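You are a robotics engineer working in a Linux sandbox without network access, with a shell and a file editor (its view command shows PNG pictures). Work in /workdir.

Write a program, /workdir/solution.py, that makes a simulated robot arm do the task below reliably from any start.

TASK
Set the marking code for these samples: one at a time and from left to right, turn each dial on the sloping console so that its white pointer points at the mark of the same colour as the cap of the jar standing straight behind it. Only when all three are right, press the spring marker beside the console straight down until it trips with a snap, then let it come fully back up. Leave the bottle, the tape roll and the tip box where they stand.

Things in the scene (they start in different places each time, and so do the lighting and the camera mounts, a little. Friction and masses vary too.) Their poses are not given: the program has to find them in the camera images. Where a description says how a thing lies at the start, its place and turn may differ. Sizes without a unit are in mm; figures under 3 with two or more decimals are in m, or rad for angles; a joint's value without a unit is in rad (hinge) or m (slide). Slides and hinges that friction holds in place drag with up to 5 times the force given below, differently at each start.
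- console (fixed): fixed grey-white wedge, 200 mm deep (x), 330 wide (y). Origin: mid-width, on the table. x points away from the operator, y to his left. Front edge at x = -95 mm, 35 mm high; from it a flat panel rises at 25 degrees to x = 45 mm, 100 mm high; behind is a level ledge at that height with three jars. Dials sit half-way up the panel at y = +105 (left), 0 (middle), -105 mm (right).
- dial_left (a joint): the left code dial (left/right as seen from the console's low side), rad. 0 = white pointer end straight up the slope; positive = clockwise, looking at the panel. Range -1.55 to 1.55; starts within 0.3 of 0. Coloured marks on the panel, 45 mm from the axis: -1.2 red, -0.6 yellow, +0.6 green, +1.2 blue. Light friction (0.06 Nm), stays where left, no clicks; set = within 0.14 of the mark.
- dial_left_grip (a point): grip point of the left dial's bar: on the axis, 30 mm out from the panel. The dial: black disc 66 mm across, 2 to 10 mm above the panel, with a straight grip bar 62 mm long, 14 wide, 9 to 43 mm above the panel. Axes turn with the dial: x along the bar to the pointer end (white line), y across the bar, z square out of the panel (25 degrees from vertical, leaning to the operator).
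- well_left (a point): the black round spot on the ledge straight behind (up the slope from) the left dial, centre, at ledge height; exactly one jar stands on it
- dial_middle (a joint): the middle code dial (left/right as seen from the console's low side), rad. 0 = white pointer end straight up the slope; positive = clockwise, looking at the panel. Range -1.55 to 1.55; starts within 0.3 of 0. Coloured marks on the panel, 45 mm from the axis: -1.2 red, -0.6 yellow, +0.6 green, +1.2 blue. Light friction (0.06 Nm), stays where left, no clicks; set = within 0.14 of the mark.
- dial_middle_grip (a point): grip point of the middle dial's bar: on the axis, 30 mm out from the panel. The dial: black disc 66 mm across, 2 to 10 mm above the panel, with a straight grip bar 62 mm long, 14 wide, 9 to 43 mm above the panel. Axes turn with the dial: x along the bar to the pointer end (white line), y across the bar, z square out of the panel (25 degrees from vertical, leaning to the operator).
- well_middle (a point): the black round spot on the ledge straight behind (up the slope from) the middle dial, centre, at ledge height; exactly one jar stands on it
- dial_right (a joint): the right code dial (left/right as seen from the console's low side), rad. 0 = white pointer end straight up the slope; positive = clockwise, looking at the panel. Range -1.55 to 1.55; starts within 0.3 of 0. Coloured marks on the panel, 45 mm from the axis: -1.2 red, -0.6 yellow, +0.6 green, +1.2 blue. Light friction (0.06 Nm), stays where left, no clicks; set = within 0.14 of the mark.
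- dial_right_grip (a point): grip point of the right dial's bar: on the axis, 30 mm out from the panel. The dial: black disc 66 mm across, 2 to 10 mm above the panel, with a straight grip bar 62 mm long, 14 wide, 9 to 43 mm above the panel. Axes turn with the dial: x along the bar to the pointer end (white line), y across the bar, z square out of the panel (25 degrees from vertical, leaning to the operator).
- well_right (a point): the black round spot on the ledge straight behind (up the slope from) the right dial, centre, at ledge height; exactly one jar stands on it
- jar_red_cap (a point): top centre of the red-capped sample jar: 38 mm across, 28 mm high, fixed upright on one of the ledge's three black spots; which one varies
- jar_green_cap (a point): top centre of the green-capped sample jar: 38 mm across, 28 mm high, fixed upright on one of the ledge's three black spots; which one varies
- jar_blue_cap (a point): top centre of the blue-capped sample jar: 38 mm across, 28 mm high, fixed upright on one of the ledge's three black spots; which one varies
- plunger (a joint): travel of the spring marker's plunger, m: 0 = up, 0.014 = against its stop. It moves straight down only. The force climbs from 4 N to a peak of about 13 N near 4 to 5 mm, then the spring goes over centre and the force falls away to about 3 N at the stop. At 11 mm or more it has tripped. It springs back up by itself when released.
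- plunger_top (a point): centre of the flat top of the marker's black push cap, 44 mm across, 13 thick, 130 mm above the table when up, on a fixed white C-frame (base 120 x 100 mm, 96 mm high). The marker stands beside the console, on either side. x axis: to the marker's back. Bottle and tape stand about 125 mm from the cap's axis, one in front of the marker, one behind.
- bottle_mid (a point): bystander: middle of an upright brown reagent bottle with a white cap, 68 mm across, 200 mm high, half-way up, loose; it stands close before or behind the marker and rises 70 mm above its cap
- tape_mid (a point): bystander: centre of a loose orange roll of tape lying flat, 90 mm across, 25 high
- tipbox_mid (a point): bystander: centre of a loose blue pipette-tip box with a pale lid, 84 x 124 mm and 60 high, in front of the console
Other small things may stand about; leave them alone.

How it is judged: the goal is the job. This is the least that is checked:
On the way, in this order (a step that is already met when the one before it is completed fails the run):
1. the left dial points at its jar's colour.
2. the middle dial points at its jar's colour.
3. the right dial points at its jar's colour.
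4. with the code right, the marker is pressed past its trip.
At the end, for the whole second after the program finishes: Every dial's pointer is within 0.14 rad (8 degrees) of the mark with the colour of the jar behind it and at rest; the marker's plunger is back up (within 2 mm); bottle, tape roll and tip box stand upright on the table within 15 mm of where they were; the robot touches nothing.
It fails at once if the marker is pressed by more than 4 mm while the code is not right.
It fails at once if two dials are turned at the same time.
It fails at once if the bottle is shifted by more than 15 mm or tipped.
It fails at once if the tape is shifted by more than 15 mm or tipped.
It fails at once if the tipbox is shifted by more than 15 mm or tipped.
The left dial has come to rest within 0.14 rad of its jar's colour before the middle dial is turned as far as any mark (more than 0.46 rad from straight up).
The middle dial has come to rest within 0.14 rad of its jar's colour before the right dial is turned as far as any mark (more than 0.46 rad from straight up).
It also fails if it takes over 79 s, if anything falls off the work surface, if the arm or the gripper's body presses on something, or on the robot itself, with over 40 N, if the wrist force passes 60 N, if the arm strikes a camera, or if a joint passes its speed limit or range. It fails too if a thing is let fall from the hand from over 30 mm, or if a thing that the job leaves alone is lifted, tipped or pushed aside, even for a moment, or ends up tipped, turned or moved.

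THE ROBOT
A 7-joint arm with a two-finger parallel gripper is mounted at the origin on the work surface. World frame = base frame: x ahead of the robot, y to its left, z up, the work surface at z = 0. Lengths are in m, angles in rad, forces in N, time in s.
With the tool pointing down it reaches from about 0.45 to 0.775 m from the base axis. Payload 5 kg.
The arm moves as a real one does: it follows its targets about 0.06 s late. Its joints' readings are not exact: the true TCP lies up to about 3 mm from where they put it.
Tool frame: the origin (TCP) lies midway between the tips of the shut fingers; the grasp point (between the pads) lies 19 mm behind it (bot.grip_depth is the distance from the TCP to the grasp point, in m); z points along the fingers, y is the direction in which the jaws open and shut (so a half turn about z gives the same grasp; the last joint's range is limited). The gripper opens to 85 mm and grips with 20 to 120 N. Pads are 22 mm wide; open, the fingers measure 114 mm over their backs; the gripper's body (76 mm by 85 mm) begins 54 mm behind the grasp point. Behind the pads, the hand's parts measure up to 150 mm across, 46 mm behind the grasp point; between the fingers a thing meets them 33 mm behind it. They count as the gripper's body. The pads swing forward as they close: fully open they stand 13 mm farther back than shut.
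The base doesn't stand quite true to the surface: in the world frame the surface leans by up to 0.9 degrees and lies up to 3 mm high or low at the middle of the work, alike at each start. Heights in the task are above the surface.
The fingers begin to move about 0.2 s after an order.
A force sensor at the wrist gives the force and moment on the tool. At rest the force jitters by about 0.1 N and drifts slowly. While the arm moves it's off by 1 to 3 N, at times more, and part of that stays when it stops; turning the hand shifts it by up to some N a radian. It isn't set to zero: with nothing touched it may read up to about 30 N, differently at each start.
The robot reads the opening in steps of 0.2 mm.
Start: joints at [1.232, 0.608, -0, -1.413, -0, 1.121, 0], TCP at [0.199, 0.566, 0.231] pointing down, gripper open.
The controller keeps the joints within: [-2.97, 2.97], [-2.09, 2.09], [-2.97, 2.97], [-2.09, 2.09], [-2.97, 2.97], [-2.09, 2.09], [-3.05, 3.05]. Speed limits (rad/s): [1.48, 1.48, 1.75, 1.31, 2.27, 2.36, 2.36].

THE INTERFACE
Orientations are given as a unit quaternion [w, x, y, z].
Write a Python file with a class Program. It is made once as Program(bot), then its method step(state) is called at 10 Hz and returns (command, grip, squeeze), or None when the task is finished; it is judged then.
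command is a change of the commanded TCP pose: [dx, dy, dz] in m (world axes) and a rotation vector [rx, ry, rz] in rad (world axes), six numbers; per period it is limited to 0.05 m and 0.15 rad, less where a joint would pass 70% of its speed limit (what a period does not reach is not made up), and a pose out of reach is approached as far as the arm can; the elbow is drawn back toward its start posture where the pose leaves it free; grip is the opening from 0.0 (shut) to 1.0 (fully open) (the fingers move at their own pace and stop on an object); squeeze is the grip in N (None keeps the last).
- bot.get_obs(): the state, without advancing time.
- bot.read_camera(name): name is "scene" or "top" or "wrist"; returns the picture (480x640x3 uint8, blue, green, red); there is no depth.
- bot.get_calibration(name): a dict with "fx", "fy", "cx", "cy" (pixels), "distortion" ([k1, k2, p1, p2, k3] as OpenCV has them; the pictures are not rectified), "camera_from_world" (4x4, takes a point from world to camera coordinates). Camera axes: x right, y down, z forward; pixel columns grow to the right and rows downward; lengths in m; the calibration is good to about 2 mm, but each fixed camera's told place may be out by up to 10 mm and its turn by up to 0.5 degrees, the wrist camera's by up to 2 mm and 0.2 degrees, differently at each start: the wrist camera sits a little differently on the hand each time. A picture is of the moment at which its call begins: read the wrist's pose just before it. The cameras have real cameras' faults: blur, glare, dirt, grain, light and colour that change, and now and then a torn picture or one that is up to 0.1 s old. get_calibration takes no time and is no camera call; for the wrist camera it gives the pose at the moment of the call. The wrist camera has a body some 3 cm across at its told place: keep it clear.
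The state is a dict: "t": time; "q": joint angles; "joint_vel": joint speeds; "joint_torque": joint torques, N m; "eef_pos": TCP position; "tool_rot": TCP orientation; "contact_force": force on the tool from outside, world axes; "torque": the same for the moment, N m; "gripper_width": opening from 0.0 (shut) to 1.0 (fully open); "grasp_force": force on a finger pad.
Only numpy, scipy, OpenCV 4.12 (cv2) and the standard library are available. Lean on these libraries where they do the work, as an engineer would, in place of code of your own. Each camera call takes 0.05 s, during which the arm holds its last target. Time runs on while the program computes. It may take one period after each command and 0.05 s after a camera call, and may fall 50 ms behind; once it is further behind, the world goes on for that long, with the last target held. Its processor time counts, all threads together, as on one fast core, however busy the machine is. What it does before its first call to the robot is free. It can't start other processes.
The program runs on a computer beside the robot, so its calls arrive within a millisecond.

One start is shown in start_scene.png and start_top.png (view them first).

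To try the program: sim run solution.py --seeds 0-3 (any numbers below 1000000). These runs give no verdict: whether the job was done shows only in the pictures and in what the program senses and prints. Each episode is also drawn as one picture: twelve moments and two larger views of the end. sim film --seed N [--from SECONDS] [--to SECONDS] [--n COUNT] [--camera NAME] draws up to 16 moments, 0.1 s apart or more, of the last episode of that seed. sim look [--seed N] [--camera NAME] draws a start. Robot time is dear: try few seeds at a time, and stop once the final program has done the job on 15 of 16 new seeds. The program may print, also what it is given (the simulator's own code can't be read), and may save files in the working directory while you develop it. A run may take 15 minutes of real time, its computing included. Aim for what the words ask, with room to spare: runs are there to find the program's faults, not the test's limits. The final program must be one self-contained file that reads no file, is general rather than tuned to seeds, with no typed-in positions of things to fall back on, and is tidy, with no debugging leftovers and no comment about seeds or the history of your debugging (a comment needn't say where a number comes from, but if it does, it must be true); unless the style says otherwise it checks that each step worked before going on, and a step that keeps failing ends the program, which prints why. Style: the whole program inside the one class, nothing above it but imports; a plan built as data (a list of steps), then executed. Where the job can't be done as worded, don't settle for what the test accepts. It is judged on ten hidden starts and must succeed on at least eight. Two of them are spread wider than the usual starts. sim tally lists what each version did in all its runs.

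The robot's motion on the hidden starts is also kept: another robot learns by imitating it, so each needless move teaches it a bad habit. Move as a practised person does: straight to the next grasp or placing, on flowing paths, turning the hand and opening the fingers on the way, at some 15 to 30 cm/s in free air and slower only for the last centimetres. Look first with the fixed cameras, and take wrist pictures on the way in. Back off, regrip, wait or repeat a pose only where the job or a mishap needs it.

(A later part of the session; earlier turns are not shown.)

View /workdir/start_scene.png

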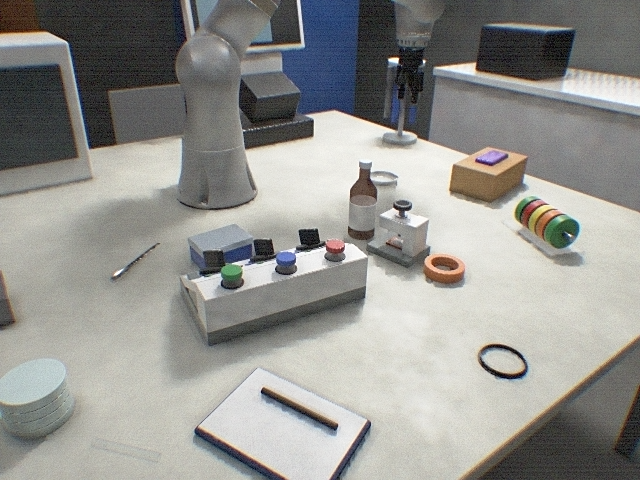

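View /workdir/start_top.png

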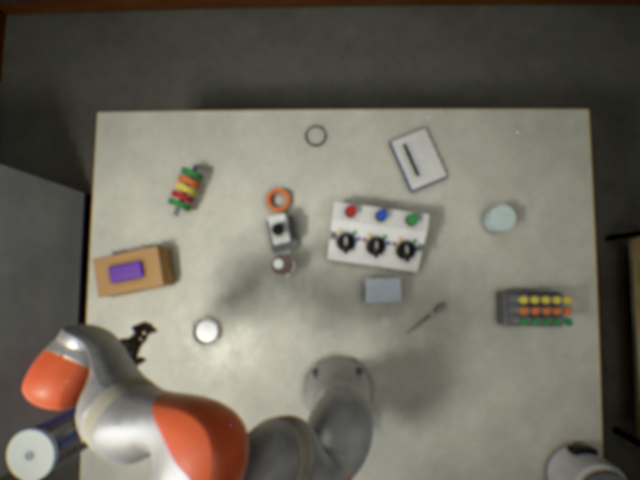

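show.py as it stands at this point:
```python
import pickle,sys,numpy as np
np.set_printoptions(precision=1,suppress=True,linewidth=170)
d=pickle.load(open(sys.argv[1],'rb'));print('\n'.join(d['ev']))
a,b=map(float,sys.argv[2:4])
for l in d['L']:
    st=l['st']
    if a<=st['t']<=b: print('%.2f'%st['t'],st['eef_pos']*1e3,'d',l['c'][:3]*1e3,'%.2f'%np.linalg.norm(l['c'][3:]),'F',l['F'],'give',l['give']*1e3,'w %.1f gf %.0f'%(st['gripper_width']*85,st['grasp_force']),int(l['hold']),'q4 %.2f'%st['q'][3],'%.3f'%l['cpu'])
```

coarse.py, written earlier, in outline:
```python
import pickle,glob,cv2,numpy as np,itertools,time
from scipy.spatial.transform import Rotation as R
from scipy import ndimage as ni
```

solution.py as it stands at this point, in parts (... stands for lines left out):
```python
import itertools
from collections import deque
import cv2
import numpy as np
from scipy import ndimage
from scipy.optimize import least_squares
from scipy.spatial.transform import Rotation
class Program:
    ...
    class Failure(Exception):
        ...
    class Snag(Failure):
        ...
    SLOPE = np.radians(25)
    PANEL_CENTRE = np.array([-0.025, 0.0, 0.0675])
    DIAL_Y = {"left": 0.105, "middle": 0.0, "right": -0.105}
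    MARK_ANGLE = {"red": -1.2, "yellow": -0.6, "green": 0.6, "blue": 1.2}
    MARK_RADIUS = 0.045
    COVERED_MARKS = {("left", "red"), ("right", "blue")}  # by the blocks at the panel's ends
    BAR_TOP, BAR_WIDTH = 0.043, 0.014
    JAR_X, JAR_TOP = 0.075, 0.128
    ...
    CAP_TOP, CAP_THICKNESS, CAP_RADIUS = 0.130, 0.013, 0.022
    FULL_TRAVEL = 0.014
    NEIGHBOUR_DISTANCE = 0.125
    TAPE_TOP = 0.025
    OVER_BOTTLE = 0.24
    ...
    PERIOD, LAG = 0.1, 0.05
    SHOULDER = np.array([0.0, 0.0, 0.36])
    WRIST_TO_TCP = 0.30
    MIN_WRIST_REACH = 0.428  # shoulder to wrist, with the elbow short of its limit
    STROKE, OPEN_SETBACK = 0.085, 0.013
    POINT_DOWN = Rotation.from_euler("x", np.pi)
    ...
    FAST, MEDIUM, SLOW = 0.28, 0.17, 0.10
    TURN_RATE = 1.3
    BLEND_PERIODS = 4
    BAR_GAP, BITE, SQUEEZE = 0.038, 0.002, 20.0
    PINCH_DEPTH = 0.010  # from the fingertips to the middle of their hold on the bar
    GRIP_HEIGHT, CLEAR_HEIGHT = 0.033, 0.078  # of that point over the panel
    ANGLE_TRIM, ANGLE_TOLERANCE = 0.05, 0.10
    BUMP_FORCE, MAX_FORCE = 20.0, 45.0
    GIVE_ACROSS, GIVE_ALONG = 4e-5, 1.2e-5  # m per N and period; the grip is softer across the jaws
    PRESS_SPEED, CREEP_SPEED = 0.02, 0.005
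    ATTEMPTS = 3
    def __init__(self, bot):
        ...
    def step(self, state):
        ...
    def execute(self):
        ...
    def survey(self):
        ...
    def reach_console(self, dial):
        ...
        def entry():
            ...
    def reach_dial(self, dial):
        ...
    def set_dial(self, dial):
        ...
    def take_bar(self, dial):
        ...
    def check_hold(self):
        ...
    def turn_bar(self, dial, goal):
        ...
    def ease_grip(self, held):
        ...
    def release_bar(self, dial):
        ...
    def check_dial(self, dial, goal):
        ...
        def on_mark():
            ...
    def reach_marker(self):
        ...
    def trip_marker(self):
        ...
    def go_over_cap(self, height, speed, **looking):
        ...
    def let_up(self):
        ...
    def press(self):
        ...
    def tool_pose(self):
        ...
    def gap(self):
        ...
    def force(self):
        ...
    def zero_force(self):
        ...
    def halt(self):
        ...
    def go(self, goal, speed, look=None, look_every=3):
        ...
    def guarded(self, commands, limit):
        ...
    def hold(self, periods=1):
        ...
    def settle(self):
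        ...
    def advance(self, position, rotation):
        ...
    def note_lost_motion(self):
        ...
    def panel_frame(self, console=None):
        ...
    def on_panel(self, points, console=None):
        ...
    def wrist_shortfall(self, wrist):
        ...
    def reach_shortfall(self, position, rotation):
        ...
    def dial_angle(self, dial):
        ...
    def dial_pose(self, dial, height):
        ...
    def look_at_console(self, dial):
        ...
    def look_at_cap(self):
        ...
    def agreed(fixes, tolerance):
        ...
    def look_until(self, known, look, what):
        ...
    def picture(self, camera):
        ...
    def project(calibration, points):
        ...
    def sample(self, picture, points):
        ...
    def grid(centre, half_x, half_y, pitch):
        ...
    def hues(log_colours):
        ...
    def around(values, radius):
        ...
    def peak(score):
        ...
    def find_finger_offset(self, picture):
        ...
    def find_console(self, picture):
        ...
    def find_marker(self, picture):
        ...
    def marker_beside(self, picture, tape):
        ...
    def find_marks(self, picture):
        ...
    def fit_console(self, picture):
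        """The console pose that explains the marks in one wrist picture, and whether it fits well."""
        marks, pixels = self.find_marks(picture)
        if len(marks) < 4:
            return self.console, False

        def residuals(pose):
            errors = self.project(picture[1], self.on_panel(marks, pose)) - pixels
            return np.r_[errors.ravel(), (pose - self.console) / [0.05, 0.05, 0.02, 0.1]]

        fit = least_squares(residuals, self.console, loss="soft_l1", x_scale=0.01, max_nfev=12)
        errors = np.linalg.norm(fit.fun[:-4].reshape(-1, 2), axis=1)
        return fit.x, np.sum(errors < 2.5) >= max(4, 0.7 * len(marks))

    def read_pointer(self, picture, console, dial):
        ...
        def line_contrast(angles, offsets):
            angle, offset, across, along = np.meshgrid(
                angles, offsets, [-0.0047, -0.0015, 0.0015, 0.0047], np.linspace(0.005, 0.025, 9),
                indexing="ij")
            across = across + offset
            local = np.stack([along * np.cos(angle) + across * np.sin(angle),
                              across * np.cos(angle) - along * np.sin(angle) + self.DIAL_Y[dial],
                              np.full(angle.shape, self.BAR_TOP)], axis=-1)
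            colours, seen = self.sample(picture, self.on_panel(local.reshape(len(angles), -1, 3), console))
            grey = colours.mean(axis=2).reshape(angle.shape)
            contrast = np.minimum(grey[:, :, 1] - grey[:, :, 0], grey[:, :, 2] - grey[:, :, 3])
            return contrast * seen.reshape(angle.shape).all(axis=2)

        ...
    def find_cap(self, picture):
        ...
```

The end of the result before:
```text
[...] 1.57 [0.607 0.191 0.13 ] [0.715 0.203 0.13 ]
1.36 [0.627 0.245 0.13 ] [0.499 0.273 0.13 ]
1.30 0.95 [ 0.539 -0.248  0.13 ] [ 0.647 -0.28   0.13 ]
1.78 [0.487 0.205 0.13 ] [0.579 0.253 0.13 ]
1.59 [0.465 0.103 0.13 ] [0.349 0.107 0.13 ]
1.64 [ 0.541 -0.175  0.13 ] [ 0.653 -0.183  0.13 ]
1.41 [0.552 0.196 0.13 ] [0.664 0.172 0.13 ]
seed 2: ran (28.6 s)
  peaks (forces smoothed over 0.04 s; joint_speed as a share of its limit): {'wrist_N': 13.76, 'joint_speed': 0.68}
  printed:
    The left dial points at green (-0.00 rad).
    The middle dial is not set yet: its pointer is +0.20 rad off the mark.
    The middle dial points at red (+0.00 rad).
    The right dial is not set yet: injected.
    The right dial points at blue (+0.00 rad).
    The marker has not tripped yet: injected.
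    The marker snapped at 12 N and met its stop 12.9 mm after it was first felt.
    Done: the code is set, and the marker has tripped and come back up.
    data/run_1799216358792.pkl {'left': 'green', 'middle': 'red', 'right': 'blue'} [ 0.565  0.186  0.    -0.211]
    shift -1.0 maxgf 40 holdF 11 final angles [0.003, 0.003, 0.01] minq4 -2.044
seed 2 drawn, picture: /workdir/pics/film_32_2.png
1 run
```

```bash
cd /workdir; sed -n 1,345p solution.py; awk 'length>110' solution.py; python3 -m pyflakes solution.py 2>&1 | head -3
```

```text
import itertools
from collections import deque

import cv2
import numpy as np
from scipy import ndimage
from scipy.optimize import least_squares
from scipy.spatial.transform import Rotation


class Program:
    """Sets three code dials to the colours of their jars, then trips the marker.

    The fixed cameras give the rough layout and wrist pictures taken on the way in
    refine it. The job is a list of steps; each step is a generator that yields one
    command per period and raises Failure when it cannot be done.
    """

    class Failure(Exception):
        """A step could not be done; the message says why."""

    class Snag(Failure):
        """A try went wrong in a way that another try may put right."""

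    # Console. Panel coordinates: up the slope, to the left, out of the panel.
    SLOPE = np.radians(25)
    PANEL_CENTRE = np.array([-0.025, 0.0, 0.0675])
    DIAL_Y = {"left": 0.105, "middle": 0.0, "right": -0.105}
    MARK_ANGLE = {"red": -1.2, "yellow": -0.6, "green": 0.6, "blue": 1.2}
    MARK_RADIUS = 0.045
    COVERED_MARKS = {("left", "red"), ("right", "blue")}  # by the blocks at the panel's ends
    BAR_TOP, BAR_WIDTH = 0.043, 0.014
    JAR_X, JAR_TOP = 0.075, 0.128

    # Marker and its neighbours.
    CAP_TOP, CAP_THICKNESS, CAP_RADIUS = 0.130, 0.013, 0.022
    FULL_TRAVEL = 0.014
    NEIGHBOUR_DISTANCE = 0.125
    TAPE_TOP = 0.025
    OVER_BOTTLE = 0.24

    # Arm and hand.
    PERIOD, LAG = 0.1, 0.05
    SHOULDER = np.array([0.0, 0.0, 0.36])
    WRIST_TO_TCP = 0.30
    MIN_WRIST_REACH = 0.428  # shoulder to wrist, with the elbow short of its limit
    STROKE, OPEN_SETBACK = 0.085, 0.013
    POINT_DOWN = Rotation.from_euler("x", np.pi)

    # How the job is done.
    FAST, MEDIUM, SLOW = 0.28, 0.17, 0.10
    TURN_RATE = 1.3
    BLEND_PERIODS = 4
    BAR_GAP, BITE, SQUEEZE = 0.038, 0.002, 20.0
    PINCH_DEPTH = 0.010  # from the fingertips to the middle of their hold on the bar
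    GRIP_HEIGHT, CLEAR_HEIGHT = 0.033, 0.078  # of that point over the panel
    ANGLE_TRIM, ANGLE_TOLERANCE = 0.05, 0.10
    BUMP_FORCE, MAX_FORCE = 20.0, 45.0
    GIVE_ACROSS, GIVE_ALONG = 4e-5, 1.2e-5  # m per N and period; the grip is softer across the jaws
    PRESS_SPEED, CREEP_SPEED = 0.02, 0.005
    ATTEMPTS = 3

    def __init__(self, bot):
        self.bot = bot
        self.state = None
        self.grip = 1.0
        self.trail = deque(maxlen=self.BLEND_PERIODS)  # latest poses along the unrounded path
        self.commanded = None
        self.last_command = np.zeros(6)
        self.holding = False
        self.give = np.zeros(3)  # how far the hand has yielded to the dial it holds
        self.force_zero = np.zeros(3)
        self.camera_shift = 0.0  # sideways error of the wrist camera's told place
        self.console = None  # x, y, z, yaw
        self.top_console = None  # as the top camera saw it; the marker shares its error
        self.console_fixes = []
        self.colours = {}
        self.pointer_fixes = {dial: [] for dial in self.DIAL_Y}
        self.expected_angle = dict.fromkeys(self.DIAL_Y, 0.0)
        self.cap = self.rough_cap = self.bottle = None
        self.cap_fixes = []
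        self.plan = [  # name, action, arguments, and the force that ends a move through free air
            ("find the console and the marker", self.survey, (), np.inf),
            ("reach the left dial", self.reach_console, ("left",), self.BUMP_FORCE),
            ("set the left dial", self.set_dial, ("left",), np.inf),
            ("reach the middle dial", self.reach_dial, ("middle",), self.BUMP_FORCE),
            ("set the middle dial", self.set_dial, ("middle",), np.inf),
            ("reach the right dial", self.reach_dial, ("right",), self.BUMP_FORCE),
            ("set the right dial", self.set_dial, ("right",), np.inf),
            ("reach the marker", self.reach_marker, (), self.BUMP_FORCE),
            ("trip the marker", self.trip_marker, (), np.inf),
        ]
        self.commands = self.execute()

    def step(self, state):
        self.state = state
        return next(self.commands, None)

    def execute(self):
        self.commanded = self.tool_pose()
        self.halt()
        self.zero_force()
        for name, action, arguments, force_limit in self.plan:
            try:
                yield from self.guarded(action(*arguments), force_limit)
            except self.Failure as reason:
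                print(f"Stopped: could not {name}: {reason}.")
                return
        print("Done: the code is set, and the marker has tripped and come back up.")

    # --------------------------------------------------------------------- steps

    def survey(self):
        """Rough layout from the fixed cameras; the scene camera stands in if glare hides a jar."""
        self.camera_shift = self.find_finger_offset(self.picture("wrist"))
        for _ in range(2 * self.ATTEMPTS):
            top = self.picture("top")
            from_top = self.find_console(top)
            console = from_top or self.find_console(self.picture("scene"))
            if console:
                self.console, self.colours = console
                self.top_console = self.console if from_top else None
                marker = self.find_marker(top)
                if marker:
                    self.rough_cap, self.bottle = marker
                    return
            yield from self.hold()
        raise self.Failure("the fixed cameras do not show them")

    def reach_console(self, dial):
        """Cross over the bottle's height and come down to the dial, looking on the way."""
        def entry():
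            position, rotation = self.dial_pose(dial, self.CLEAR_HEIGHT)
            back = -rotation.as_matrix()[:, 2]
            return position + back * (self.OVER_BOTTLE - position[2]) / back[2], rotation

        self.grip = self.BAR_GAP / self.STROKE
        yield from self.go(entry, self.FAST)
        yield from self.go(lambda: self.dial_pose(dial, self.CLEAR_HEIGHT), self.MEDIUM,
                           look=lambda: self.look_at_console(dial))
        yield from self.look_until(lambda: self.agreed(self.console_fixes, 0.003),
                                   lambda: self.look_at_console(dial), "the dials' marks")

    def reach_dial(self, dial):
        yield from self.go(lambda: self.dial_pose(dial, self.CLEAR_HEIGHT), self.MEDIUM)
        self.look_at_console(dial)

    def set_dial(self, dial):
        goal = self.MARK_ANGLE[self.colours[dial]]
        for _ in range(self.ATTEMPTS):
            try:
                yield from self.take_bar(dial)
                yield from self.turn_bar(dial, goal)
                yield from self.release_bar(dial)
                yield from self.check_dial(dial, goal)
                return
            except self.Snag as snag:
                print(f"The {dial} dial is not set yet: {snag}.")
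            self.halt()
            yield from self.release_bar(dial)
            yield from self.settle()
            for _ in range(3):
                self.look_at_console(dial)
            yield from self.reach_dial(dial)
        raise self.Failure(f"{self.ATTEMPTS} tries went wrong")

    def take_bar(self, dial):
        """Straddle the bar and close on it; the fingers start as the hand arrives."""
        self.zero_force()
        descent = self.go(lambda: self.dial_pose(dial, self.GRIP_HEIGHT), self.SLOW)
        yield from self.guarded(itertools.chain(descent, self.hold(2)), self.BUMP_FORCE)
        self.grip = 0.0
        yield from self.guarded(self.hold(2), self.BUMP_FORCE)
        self.zero_force()
        self.holding = True
        for _ in range(15):
            gap = self.gap()
            yield from self.guarded(self.hold(), self.MAX_FORCE)
            if self.state["grasp_force"] > 5 and abs(gap - self.gap()) < 0.002:
                break
        self.check_hold()

    def check_hold(self):
        if not 0.010 < self.gap() < 0.027:
            raise self.Snag("the bar is not between the fingers")

    def turn_bar(self, dial, goal):
        """Turn the held bar to the goal, and trim it if a picture shows it off the mark."""
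        hand_angle, held = goal, self.gap()
        for _ in range(self.ATTEMPTS):
            self.pointer_fixes[dial], self.expected_angle[dial] = [], hand_angle
            pose = self.trail[-1][0], self.dial_pose(dial, self.GRIP_HEIGHT)[1]
            turn = itertools.chain(self.go(lambda: pose, self.SLOW), self.settle())
            for command in self.guarded(turn, self.MAX_FORCE):
                self.ease_grip(held)
                yield command
            self.check_hold()
            seen = self.look_at_console(dial)
            if seen is None or abs(seen - goal) < self.ANGLE_TRIM:
                return
            hand_angle = np.clip(hand_angle + goal - seen, goal - 0.2, goal + 0.2)

    def ease_grip(self, held):
        """A bar that leans between the pads takes more room; open by as much, less a firm bite."""
        lean = np.arcsin(abs(self.trail[-1][1].as_matrix()[:, 1] @ self.panel_frame()[1][:, 2]))
        opening = self.BAR_WIDTH * np.cos(lean) + 2 * self.PINCH_DEPTH * np.sin(lean) - self.BITE
        self.grip = opening / self.STROKE if opening > held else 0.0

    def release_bar(self, dial):
        """Open the fingers and draw them off along the dial's axis."""
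        loose = min(self.gap() + 0.004, self.BAR_GAP - 0.003)
        self.grip = self.BAR_GAP / self.STROKE
        for _ in range(15):
            if self.gap() > loose:
                break
            yield from self.hold()
        else:
            raise self.Failure("the fingers do not open")
        self.holding = False
        clear = self.dial_pose(dial, self.CLEAR_HEIGHT)[0], self.trail[-1][1]
        yield from self.go(lambda: clear, self.MEDIUM)

    def check_dial(self, dial, goal):
        """Look at the released dial while leaving; stop for a second look only in doubt."""
        def on_mark():
            return self.pointer_fixes[dial] and abs(self.dial_angle(dial) - goal) < self.ANGLE_TOLERANCE

        seen = self.look_at_console(dial)
        if not on_mark() or (seen is not None and abs(seen - goal) > self.ANGLE_TOLERANCE):
            for _ in range(self.BLEND_PERIODS):
                yield from self.hold()
                self.look_at_console(dial)
        error = self.dial_angle(dial) - goal
        if not self.pointer_fixes[dial]:
            print(f"The {dial} pointer does not show; going by the angle of the hand that held it.")
        elif on_mark():
            print(f"The {dial} dial points at {self.colours[dial]} ({error:+.2f} rad).")
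        else:
            raise self.Snag(f"its pointer is {error:+.2f} rad off the mark")

    def reach_marker(self):
        """Arc over to the cap, shutting the fingers and turning the hand's narrow side to the bottle."""
        shift = np.zeros(3) if self.top_console is None else (self.console - self.top_console)[:3]
        self.cap = self.rough_cap = self.rough_cap + shift
        self.bottle = self.bottle + shift
        start, start_rotation = self.trail[-1]
        line = (self.bottle - self.cap)[:2]
        line = line * np.sign(line @ self.cap[:2])
        square = np.arctan2(line[1], line[0])
        ahead = start_rotation.as_matrix()[:, 0]
        yaw = np.clip(np.arctan2(ahead[1], ahead[0]), square - 0.5, square + 0.5)
        rotation = Rotation.from_euler("z", yaw) * self.POINT_DOWN

        way = (self.cap - start)[:2]
        room = np.linalg.norm((self.bottle - start)[:2]) - 0.12
        share = np.clip(room / np.linalg.norm(way), 0.0, 0.4)
        crest = (np.r_[start[:2] + share * way, self.OVER_BOTTLE],
                 Rotation.from_rotvec(0.4 * (rotation * start_rotation.inv()).as_rotvec()) * start_rotation)
        yield from self.go(lambda: crest, self.FAST)
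        self.grip = 0.0
        yield from self.go(lambda: (np.r_[self.cap[:2], self.OVER_BOTTLE], rotation), self.FAST)
        yield from self.go_over_cap(0.05, self.MEDIUM, look=self.look_at_cap, look_every=2)
        yield from self.look_until(lambda: self.agreed(self.cap_fixes, 0.004), self.look_at_cap,
                                   "the marker's cap")

    def trip_marker(self):
        for _ in range(self.ATTEMPTS):
            try:
                self.zero_force()
                yield from self.guarded(self.go_over_cap(0.013, self.MEDIUM), self.BUMP_FORCE)
                yield from self.guarded(self.go_over_cap(0.007, self.PRESS_SPEED), self.BUMP_FORCE)
                yield from self.press()
            except self.Snag as snag:
                print(f"The marker has not tripped yet: {snag}.")
                yield from self.let_up()
                self.look_at_cap()
                continue
            if not (yield from self.let_up()):
                raise self.Failure("the plunger did not follow the fingers back up")
            return
        raise self.Failure(f"{self.ATTEMPTS} tries went wrong")

    def go_over_cap(self, height, speed, **looking):
        rotation = self.trail[-1][1]
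        yield from self.go(lambda: (self.cap + [0, 0, height], rotation), speed, **looking)

    def let_up(self):
        """Ease off the cap and leave it. Returns whether the spring was felt to come back over centre."""
        self.halt()
        bottom, followed = self.state["eef_pos"][2], False
        for command in itertools.chain(self.go_over_cap(0.003, self.SLOW / 2),
                                       self.go_over_cap(0.04, self.MEDIUM), self.settle()):
            yield command
            followed |= self.state["eef_pos"][2] > bottom + 0.005 and self.force()[2] > 5.0
        return followed

    def press(self):
        """Push through the spring's peak, then creep on until the plunger meets its stop."""
        position, rotation = self.trail[-1]
        touch, peak, valley = None, 0.0, np.inf
        while position[2] > self.cap[2] - 2 * self.FULL_TRAVEL:
            push, height = self.force()[2], self.state["eef_pos"][2]
            if touch is None and push > 4.0:
                touch = height
            snapped = peak > 7.0 and valley < 0.65 * peak
            if snapped and push > valley + 3.0 and touch - height > 0.010:
                print(f"The marker snapped at {peak:.0f} N and met its stop "
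                      f"{1000 * (touch - height):.1f} mm after it was first felt.")
                return
            if push > 25.0:
                raise self.Snag("the fingers met something solid before the snap")
            if push > peak:
                peak, valley = push, push
            valley = min(valley, push)
            near_stop = touch is not None and touch - position[2] > 0.009
            position = position - [0, 0, self.PERIOD * (self.CREEP_SPEED if near_stop else self.PRESS_SPEED)]
            yield self.advance(position, rotation)
        raise self.Snag("the fingers felt no snap and stop")

    # -------------------------------------------------------------------- motion

    def tool_pose(self):
        return self.state["eef_pos"].copy(), Rotation.from_quat(np.roll(self.state["tool_rot"], -1))

    def gap(self):
        return self.state["gripper_width"] * self.STROKE

    def force(self):
        return self.state["contact_force"] - self.force_zero

    def zero_force(self):
        self.force_zero = self.state["contact_force"].copy()

    def halt(self):
        """Drop what is left of the path."""
        self.trail.extend([(self.commanded[0] - self.give, self.commanded[1])] * self.BLEND_PERIODS)

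    def go(self, goal, speed, look=None, look_every=3):
        """Lead the path in a straight line to goal(), which may shift as pictures come in.

        The hand follows a little behind, so that consecutive moves flow into each other.
        """
        position, rotation = self.trail[-1]
        for count in itertools.count():
            if look and count % look_every == 0:
                    mark = np.array([0, y, 0]) + self.MARK_RADIUS * np.array([np.cos(angle), -np.sin(angle), 0])
```

```bash
cd /workdir; python3 - <<'E'
s=open('solution.py').read()
s=s.replace('''                    mark = np.array([0, y, 0]) + self.MARK_RADIUS * np.array([np.cos(angle), -np.sin(angle), 0])
''','''                    mark = self.MARK_RADIUS * np.array([np.cos(angle), -np.sin(angle), 0]) + [0, y, 0]
''').replace("Cross over the bottle's height","Cross above the bottle's height")
open('solution.py','w').write(s)
E
sim run solution.py --seeds 100-107
```

```text
seed 100: ran (20.15 s)
  peaks (forces smoothed over 0.04 s; joint_speed as a share of its limit): {'wrist_N': 13.51, 'joint_speed': 0.52}
  printed:
    The left dial points at green (+0.00 rad).
    The middle dial points at blue (-0.01 rad).
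    The right dial points at red (-0.03 rad).
    The marker snapped at 13 N and met its stop 12.9 mm after it was first felt.
    Done: the code is set, and the marker has tripped and come back up.
seed 101: ran (22.85 s)
  peaks (forces smoothed over 0.04 s; joint_speed as a share of its limit): {'wrist_N': 13.65, 'joint_speed': 0.58}
  printed:
    The left dial points at blue (-0.03 rad).
    The middle dial points at red (+0.01 rad).
    The right dial points at green (-0.01 rad).
    The marker snapped at 11 N and met its stop 13.4 mm after it was first felt.
    Done: the code is set, and the marker has tripped and come back up.
seed 102: ran (20.05 s)
  peaks (forces smoothed over 0.04 s; joint_speed as a share of its limit): {'wrist_N': 16.68, 'joint_speed': 0.57}
  printed:
    The left dial points at green (-0.00 rad).
    The middle dial points at red (-0.02 rad).
    The right dial points at blue (-0.01 rad).
    The marker snapped at 12 N and met its stop 12.9 mm after it was first felt.
    Done: the code is set, and the marker has tripped and come back up.
seed 103: ran (22.2 s)
  peaks (forces smoothed over 0.04 s; joint_speed as a share of its limit): {'wrist_N': 13.88, 'joint_speed': 0.68}
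  printed:
    The left dial points at green (+0.03 rad).
    The middle dial points at blue (+0.00 rad).
    The right dial points at red (+0.01 rad).
    The marker snapped at 13 N and met its stop 13.4 mm after it was first felt.
    Done: the code is set, and the marker has tripped and come back up.
seed 104: ran (21.0 s)
  peaks (forces smoothed over 0.04 s; joint_speed as a share of its limit): {'wrist_N': 13.63, 'joint_speed': 0.65}
  printed:
    The left dial points at green (-0.02 rad).
    The middle dial points at blue (+0.01 rad).
    The right dial points at red (-0.01 rad).
    The marker snapped at 13 N and met its stop 13.4 mm after it was first felt.
    Done: the code is set, and the marker has tripped and come back up.
seed 105: ran (19.6 s)
  peaks (forces smoothed over 0.04 s; joint_speed as a share of its limit): {'wrist_N': 22.29, 'joint_speed': 0.59}
  printed:
    The left dial points at blue (+0.02 rad).
    The middle dial points at green (-0.01 rad).
    The right dial points at red (-0.02 rad).
    The marker snapped at 13 N and met its stop 12.8 mm after it was first felt.
    Done: the code is set, and the marker has tripped and come back up.
seed 106: ran (22.65 s)
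  peaks (forces smoothed over 0.04 s; joint_speed as a share of its limit): {'wrist_N': 15.49, 'joint_speed': 0.56}
  printed:
    The left pointer does not show; going by the angle of the hand that held it.
    The middle dial points at green (+0.02 rad).
    The right dial points at blue (-0.01 rad).
    The marker snapped at 13 N and met its stop 12.4 mm after it was first felt.
    Done: the code is set, and the marker has tripped and come back up.
seed 107: ran (20.5 s)
  peaks (forces smoothed over 0.04 s; joint_speed as a share of its limit): {'wrist_N': 13.47, 'joint_speed': 0.51}
  printed:
    The left dial points at green (-0.00 rad).
    The middle dial points at blue (-0.00 rad).
    The right dial points at red (-0.02 rad).
    The marker snapped at 13 N and met its stop 12.5 mm after it was first felt.
    Done: the code is set, and the marker has tripped and come back up.
seed 100 drawn, picture: /workdir/pics/film_40_100.png
seed 101 drawn, picture: /workdir/pics/film_40_101.png
seed 102 drawn, picture: /workdir/pics/film_40_102.png
seed 103 drawn, picture: /workdir/pics/film_40_103.png
seed 104 drawn, picture: /workdir/pics/film_40_104.png
seed 105 drawn, picture: /workdir/pics/film_40_105.png
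seed 106 drawn, picture: /workdir/pics/film_40_106.png
seed 107 drawn, picture: /workdir/pics/film_40_107.png
8 run
```

```bash
cd /workdir; sim film --seed 106 --from 2 --to 8 --n 12 --camera wrist
```

View /workdir/pics/film_40_106.png

```text
picture: /workdir/pics/part_0_106.png
```

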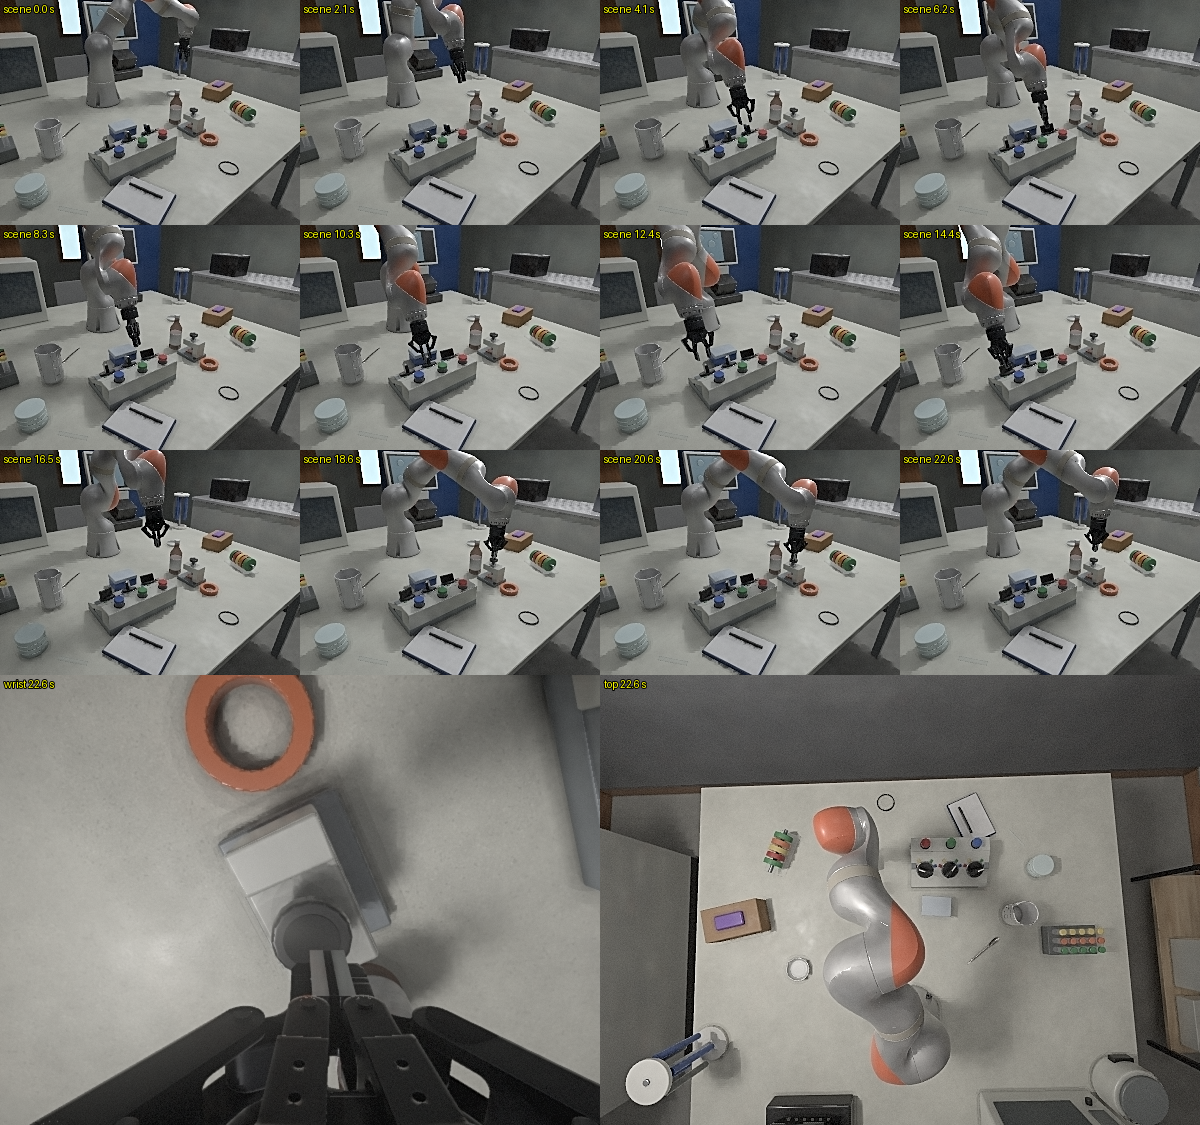

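View /workdir/pics/part_0_106.png

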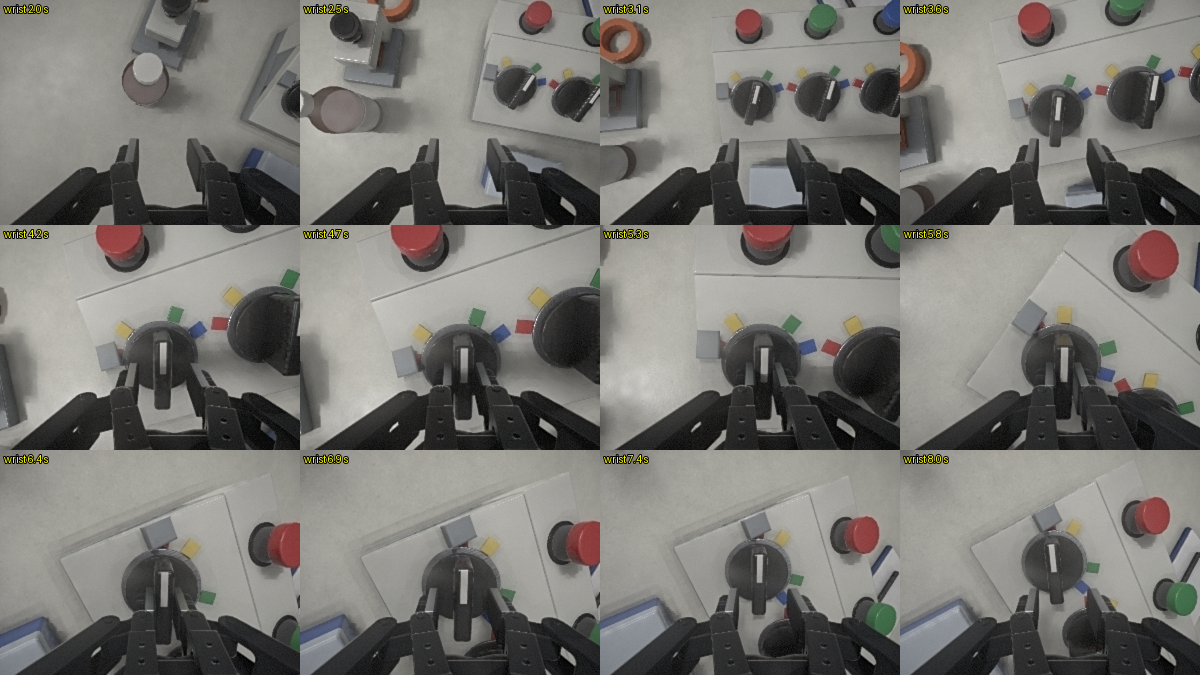

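```bash
cd /workdir; cat solution.py hooks.txt > dev.py; sim run dev.py --seeds 106 | tail -9; python3 show.py $(ls data/run*|tail -1) 0 -1
cat > t5.py <<'E'
from coarse import *
from solution import Program
d=pickle.load(open(sorted(glob.glob('data/run*'))[-1],'rb'));P=Program(None);ims=[]
for c,pic,t,con,cap in d['PICS']:
    if c=='wrist' and 6<t<8.3:
        P.console=con;g=P.grid([0,.105,.043],.04,.04,.0002);im=(np.exp(P.sample(pic,P.on_panel(g))[0])-12).astype(np.uint8)
        for r in (0,.005,.025): cv2.circle(im,(int(200+r*np.sin(1.2)/.0002),int(200+r*np.cos(1.2)/.0002)),2,(0,0,255),-1)
        ims.append(im);print(t,len(P.find_marks(pic)[0]))
cv2.imwrite('m.png',np.hstack(ims[:4]))
E
python3 t5.py
```

View /workdir/m.png

```text
    The left pointer does not show; going by the angle of the hand that held it.
    The middle dial points at green (+0.02 rad).
    The right dial points at blue (-0.01 rad).
    The marker snapped at 13 N and met its stop 12.4 mm after it was first felt.
    Done: the code is set, and the marker has tripped and come back up.
    data/run_1799216526370.pkl {'left': 'red', 'middle': 'green', 'right': 'blue'} [ 0.635 -0.184  0.004 -0.018]
    shift -1.2 maxgf 24 holdF 15 final angles [0.03, 0.02] minq4 -2.048
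seed 106 drawn, picture: /workdir/pics/film_41_106.png
1 run
2.70 look left hold=0 ang=0.316 fix=[ 635.7 -184.6    3.9  -18.7]
3.05 look left hold=0 ang=0.298 fix=[ 6.368e+02 -1.866e+02  4.000e-01 -3.200e+01]
3.40 look left hold=0 ang=0.304 fix=[ 635.  -183.9    4.1  -18.3]
6.45 look left hold=1 ang=None fix=None
7.10 look left hold=0 ang=None fix=None
7.25 look left hold=0 ang=None fix=None
7.40 look left hold=0 ang=None fix=None
7.55 look left hold=0 ang=None fix=None
7.70 look left hold=0 ang=None fix=None
8.75 look middle hold=0 ang=0.264 fix=[ 635.1 -183.3    3.8  -19.9]
10.70 look middle hold=1 ang=0.605 fix=[ 634.7 -183.9    4.3  -18.5]
11.35 look middle hold=0 ang=0.63 fix=[ 634.7 -183.8    4.   -19.5]
12.10 look right hold=0 ang=0.262 fix=[ 634.9 -183.2    5.1  -16.8]
14.55 look right hold=1 ang=1.168 fix=None
15.20 look right hold=0 ang=1.22 fix=None
17.15 cap [647.1 190.  134.1] prior [646.9 188.2 134.1]
17.40 cap [646.2 194.6 134.1] prior [647.  189.1 134.1]
6.45 2
7.1 3
7.25 3
7.4 3
7.55 3
7.7 3
```

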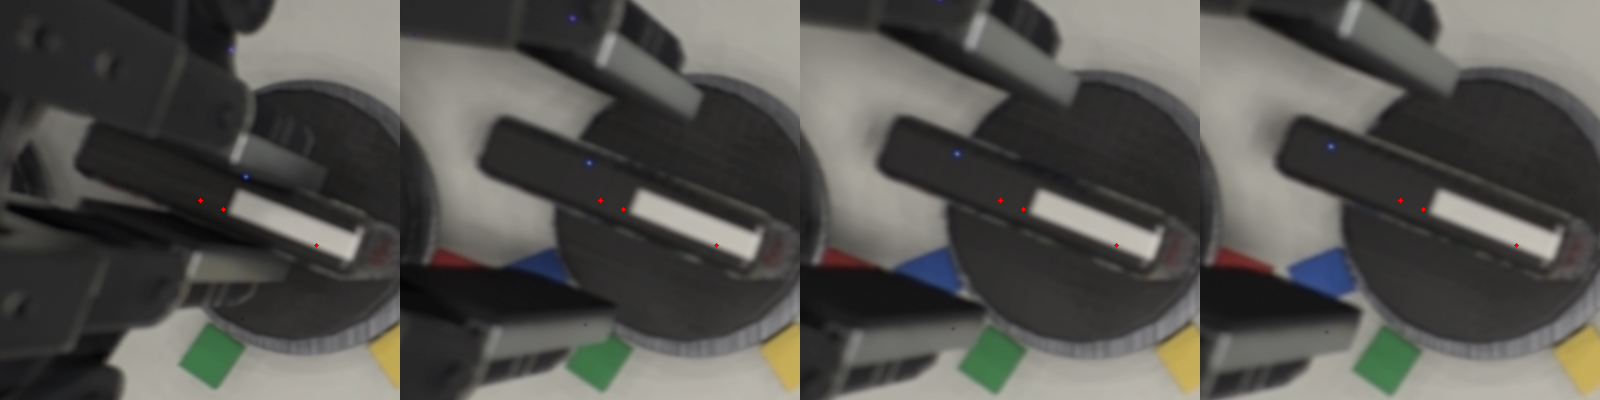

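```bash
cd /workdir; cp solution.py old.py; python3 - <<'E'
s=open('solution.py').read()
def rep(a,b):
    global s
    assert s.count(a)==1,a
    s=s.replace(a,b)
rep("np.linspace(0.005, 0.025, 9)","np.linspace(0.007, 0.025, 9)")
rep('''        if len(marks) < 4:
            return self.console, False
''','''        if len(marks) < 2:
            return self.console, False
        # A few marks can only shift the console; height and yaw need four or more.
        freedom = [0.05, 0.05, 0.02, 0.1] if len(marks) >= 4 else [0.05, 0.05, 0.0002, 0.001]
''')
rep("/ [0.05, 0.05, 0.02, 0.1]]","/ freedom]")
open('solution.py','w').write(s)
E
cat > t6.py <<'E'
from coarse import *
import solution,old
res={}
for M in (old,solution):
  P=M.Program(None);out=[]
  for f in sorted(glob.glob('data/run*'))[1:]:
    d=pickle.load(open(f,'rb'));w=[p for p in d['PICS'] if p[0]=='wrist' and p[3] is not None]
    for e,p in zip(d['ev'],w):
        if 'look' not in e: continue
        dial=e.split()[2];P.console=p[3];fix,ok=P.fit_console(p[1]);a=P.read_pointer(p[1],fix,dial)
        g=P.MARK_ANGLE[d['colours'][dial]]
        out.append(np.nan if a is None else a-g if abs(a-g)<.15 else 9)
  o=np.array(out);k=o[o<1];print(M.__name__,len(o),'unread',np.isnan(o).sum(),'n',len(k),'std %.3f max %.3f'%(k.std(),abs(k).max()))
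E
python3 t6.py
```

```text
old 108 unread 7 n 47 std 0.018 max 0.069
solution 108 unread 0 n 54 std 0.019 max 0.070
```

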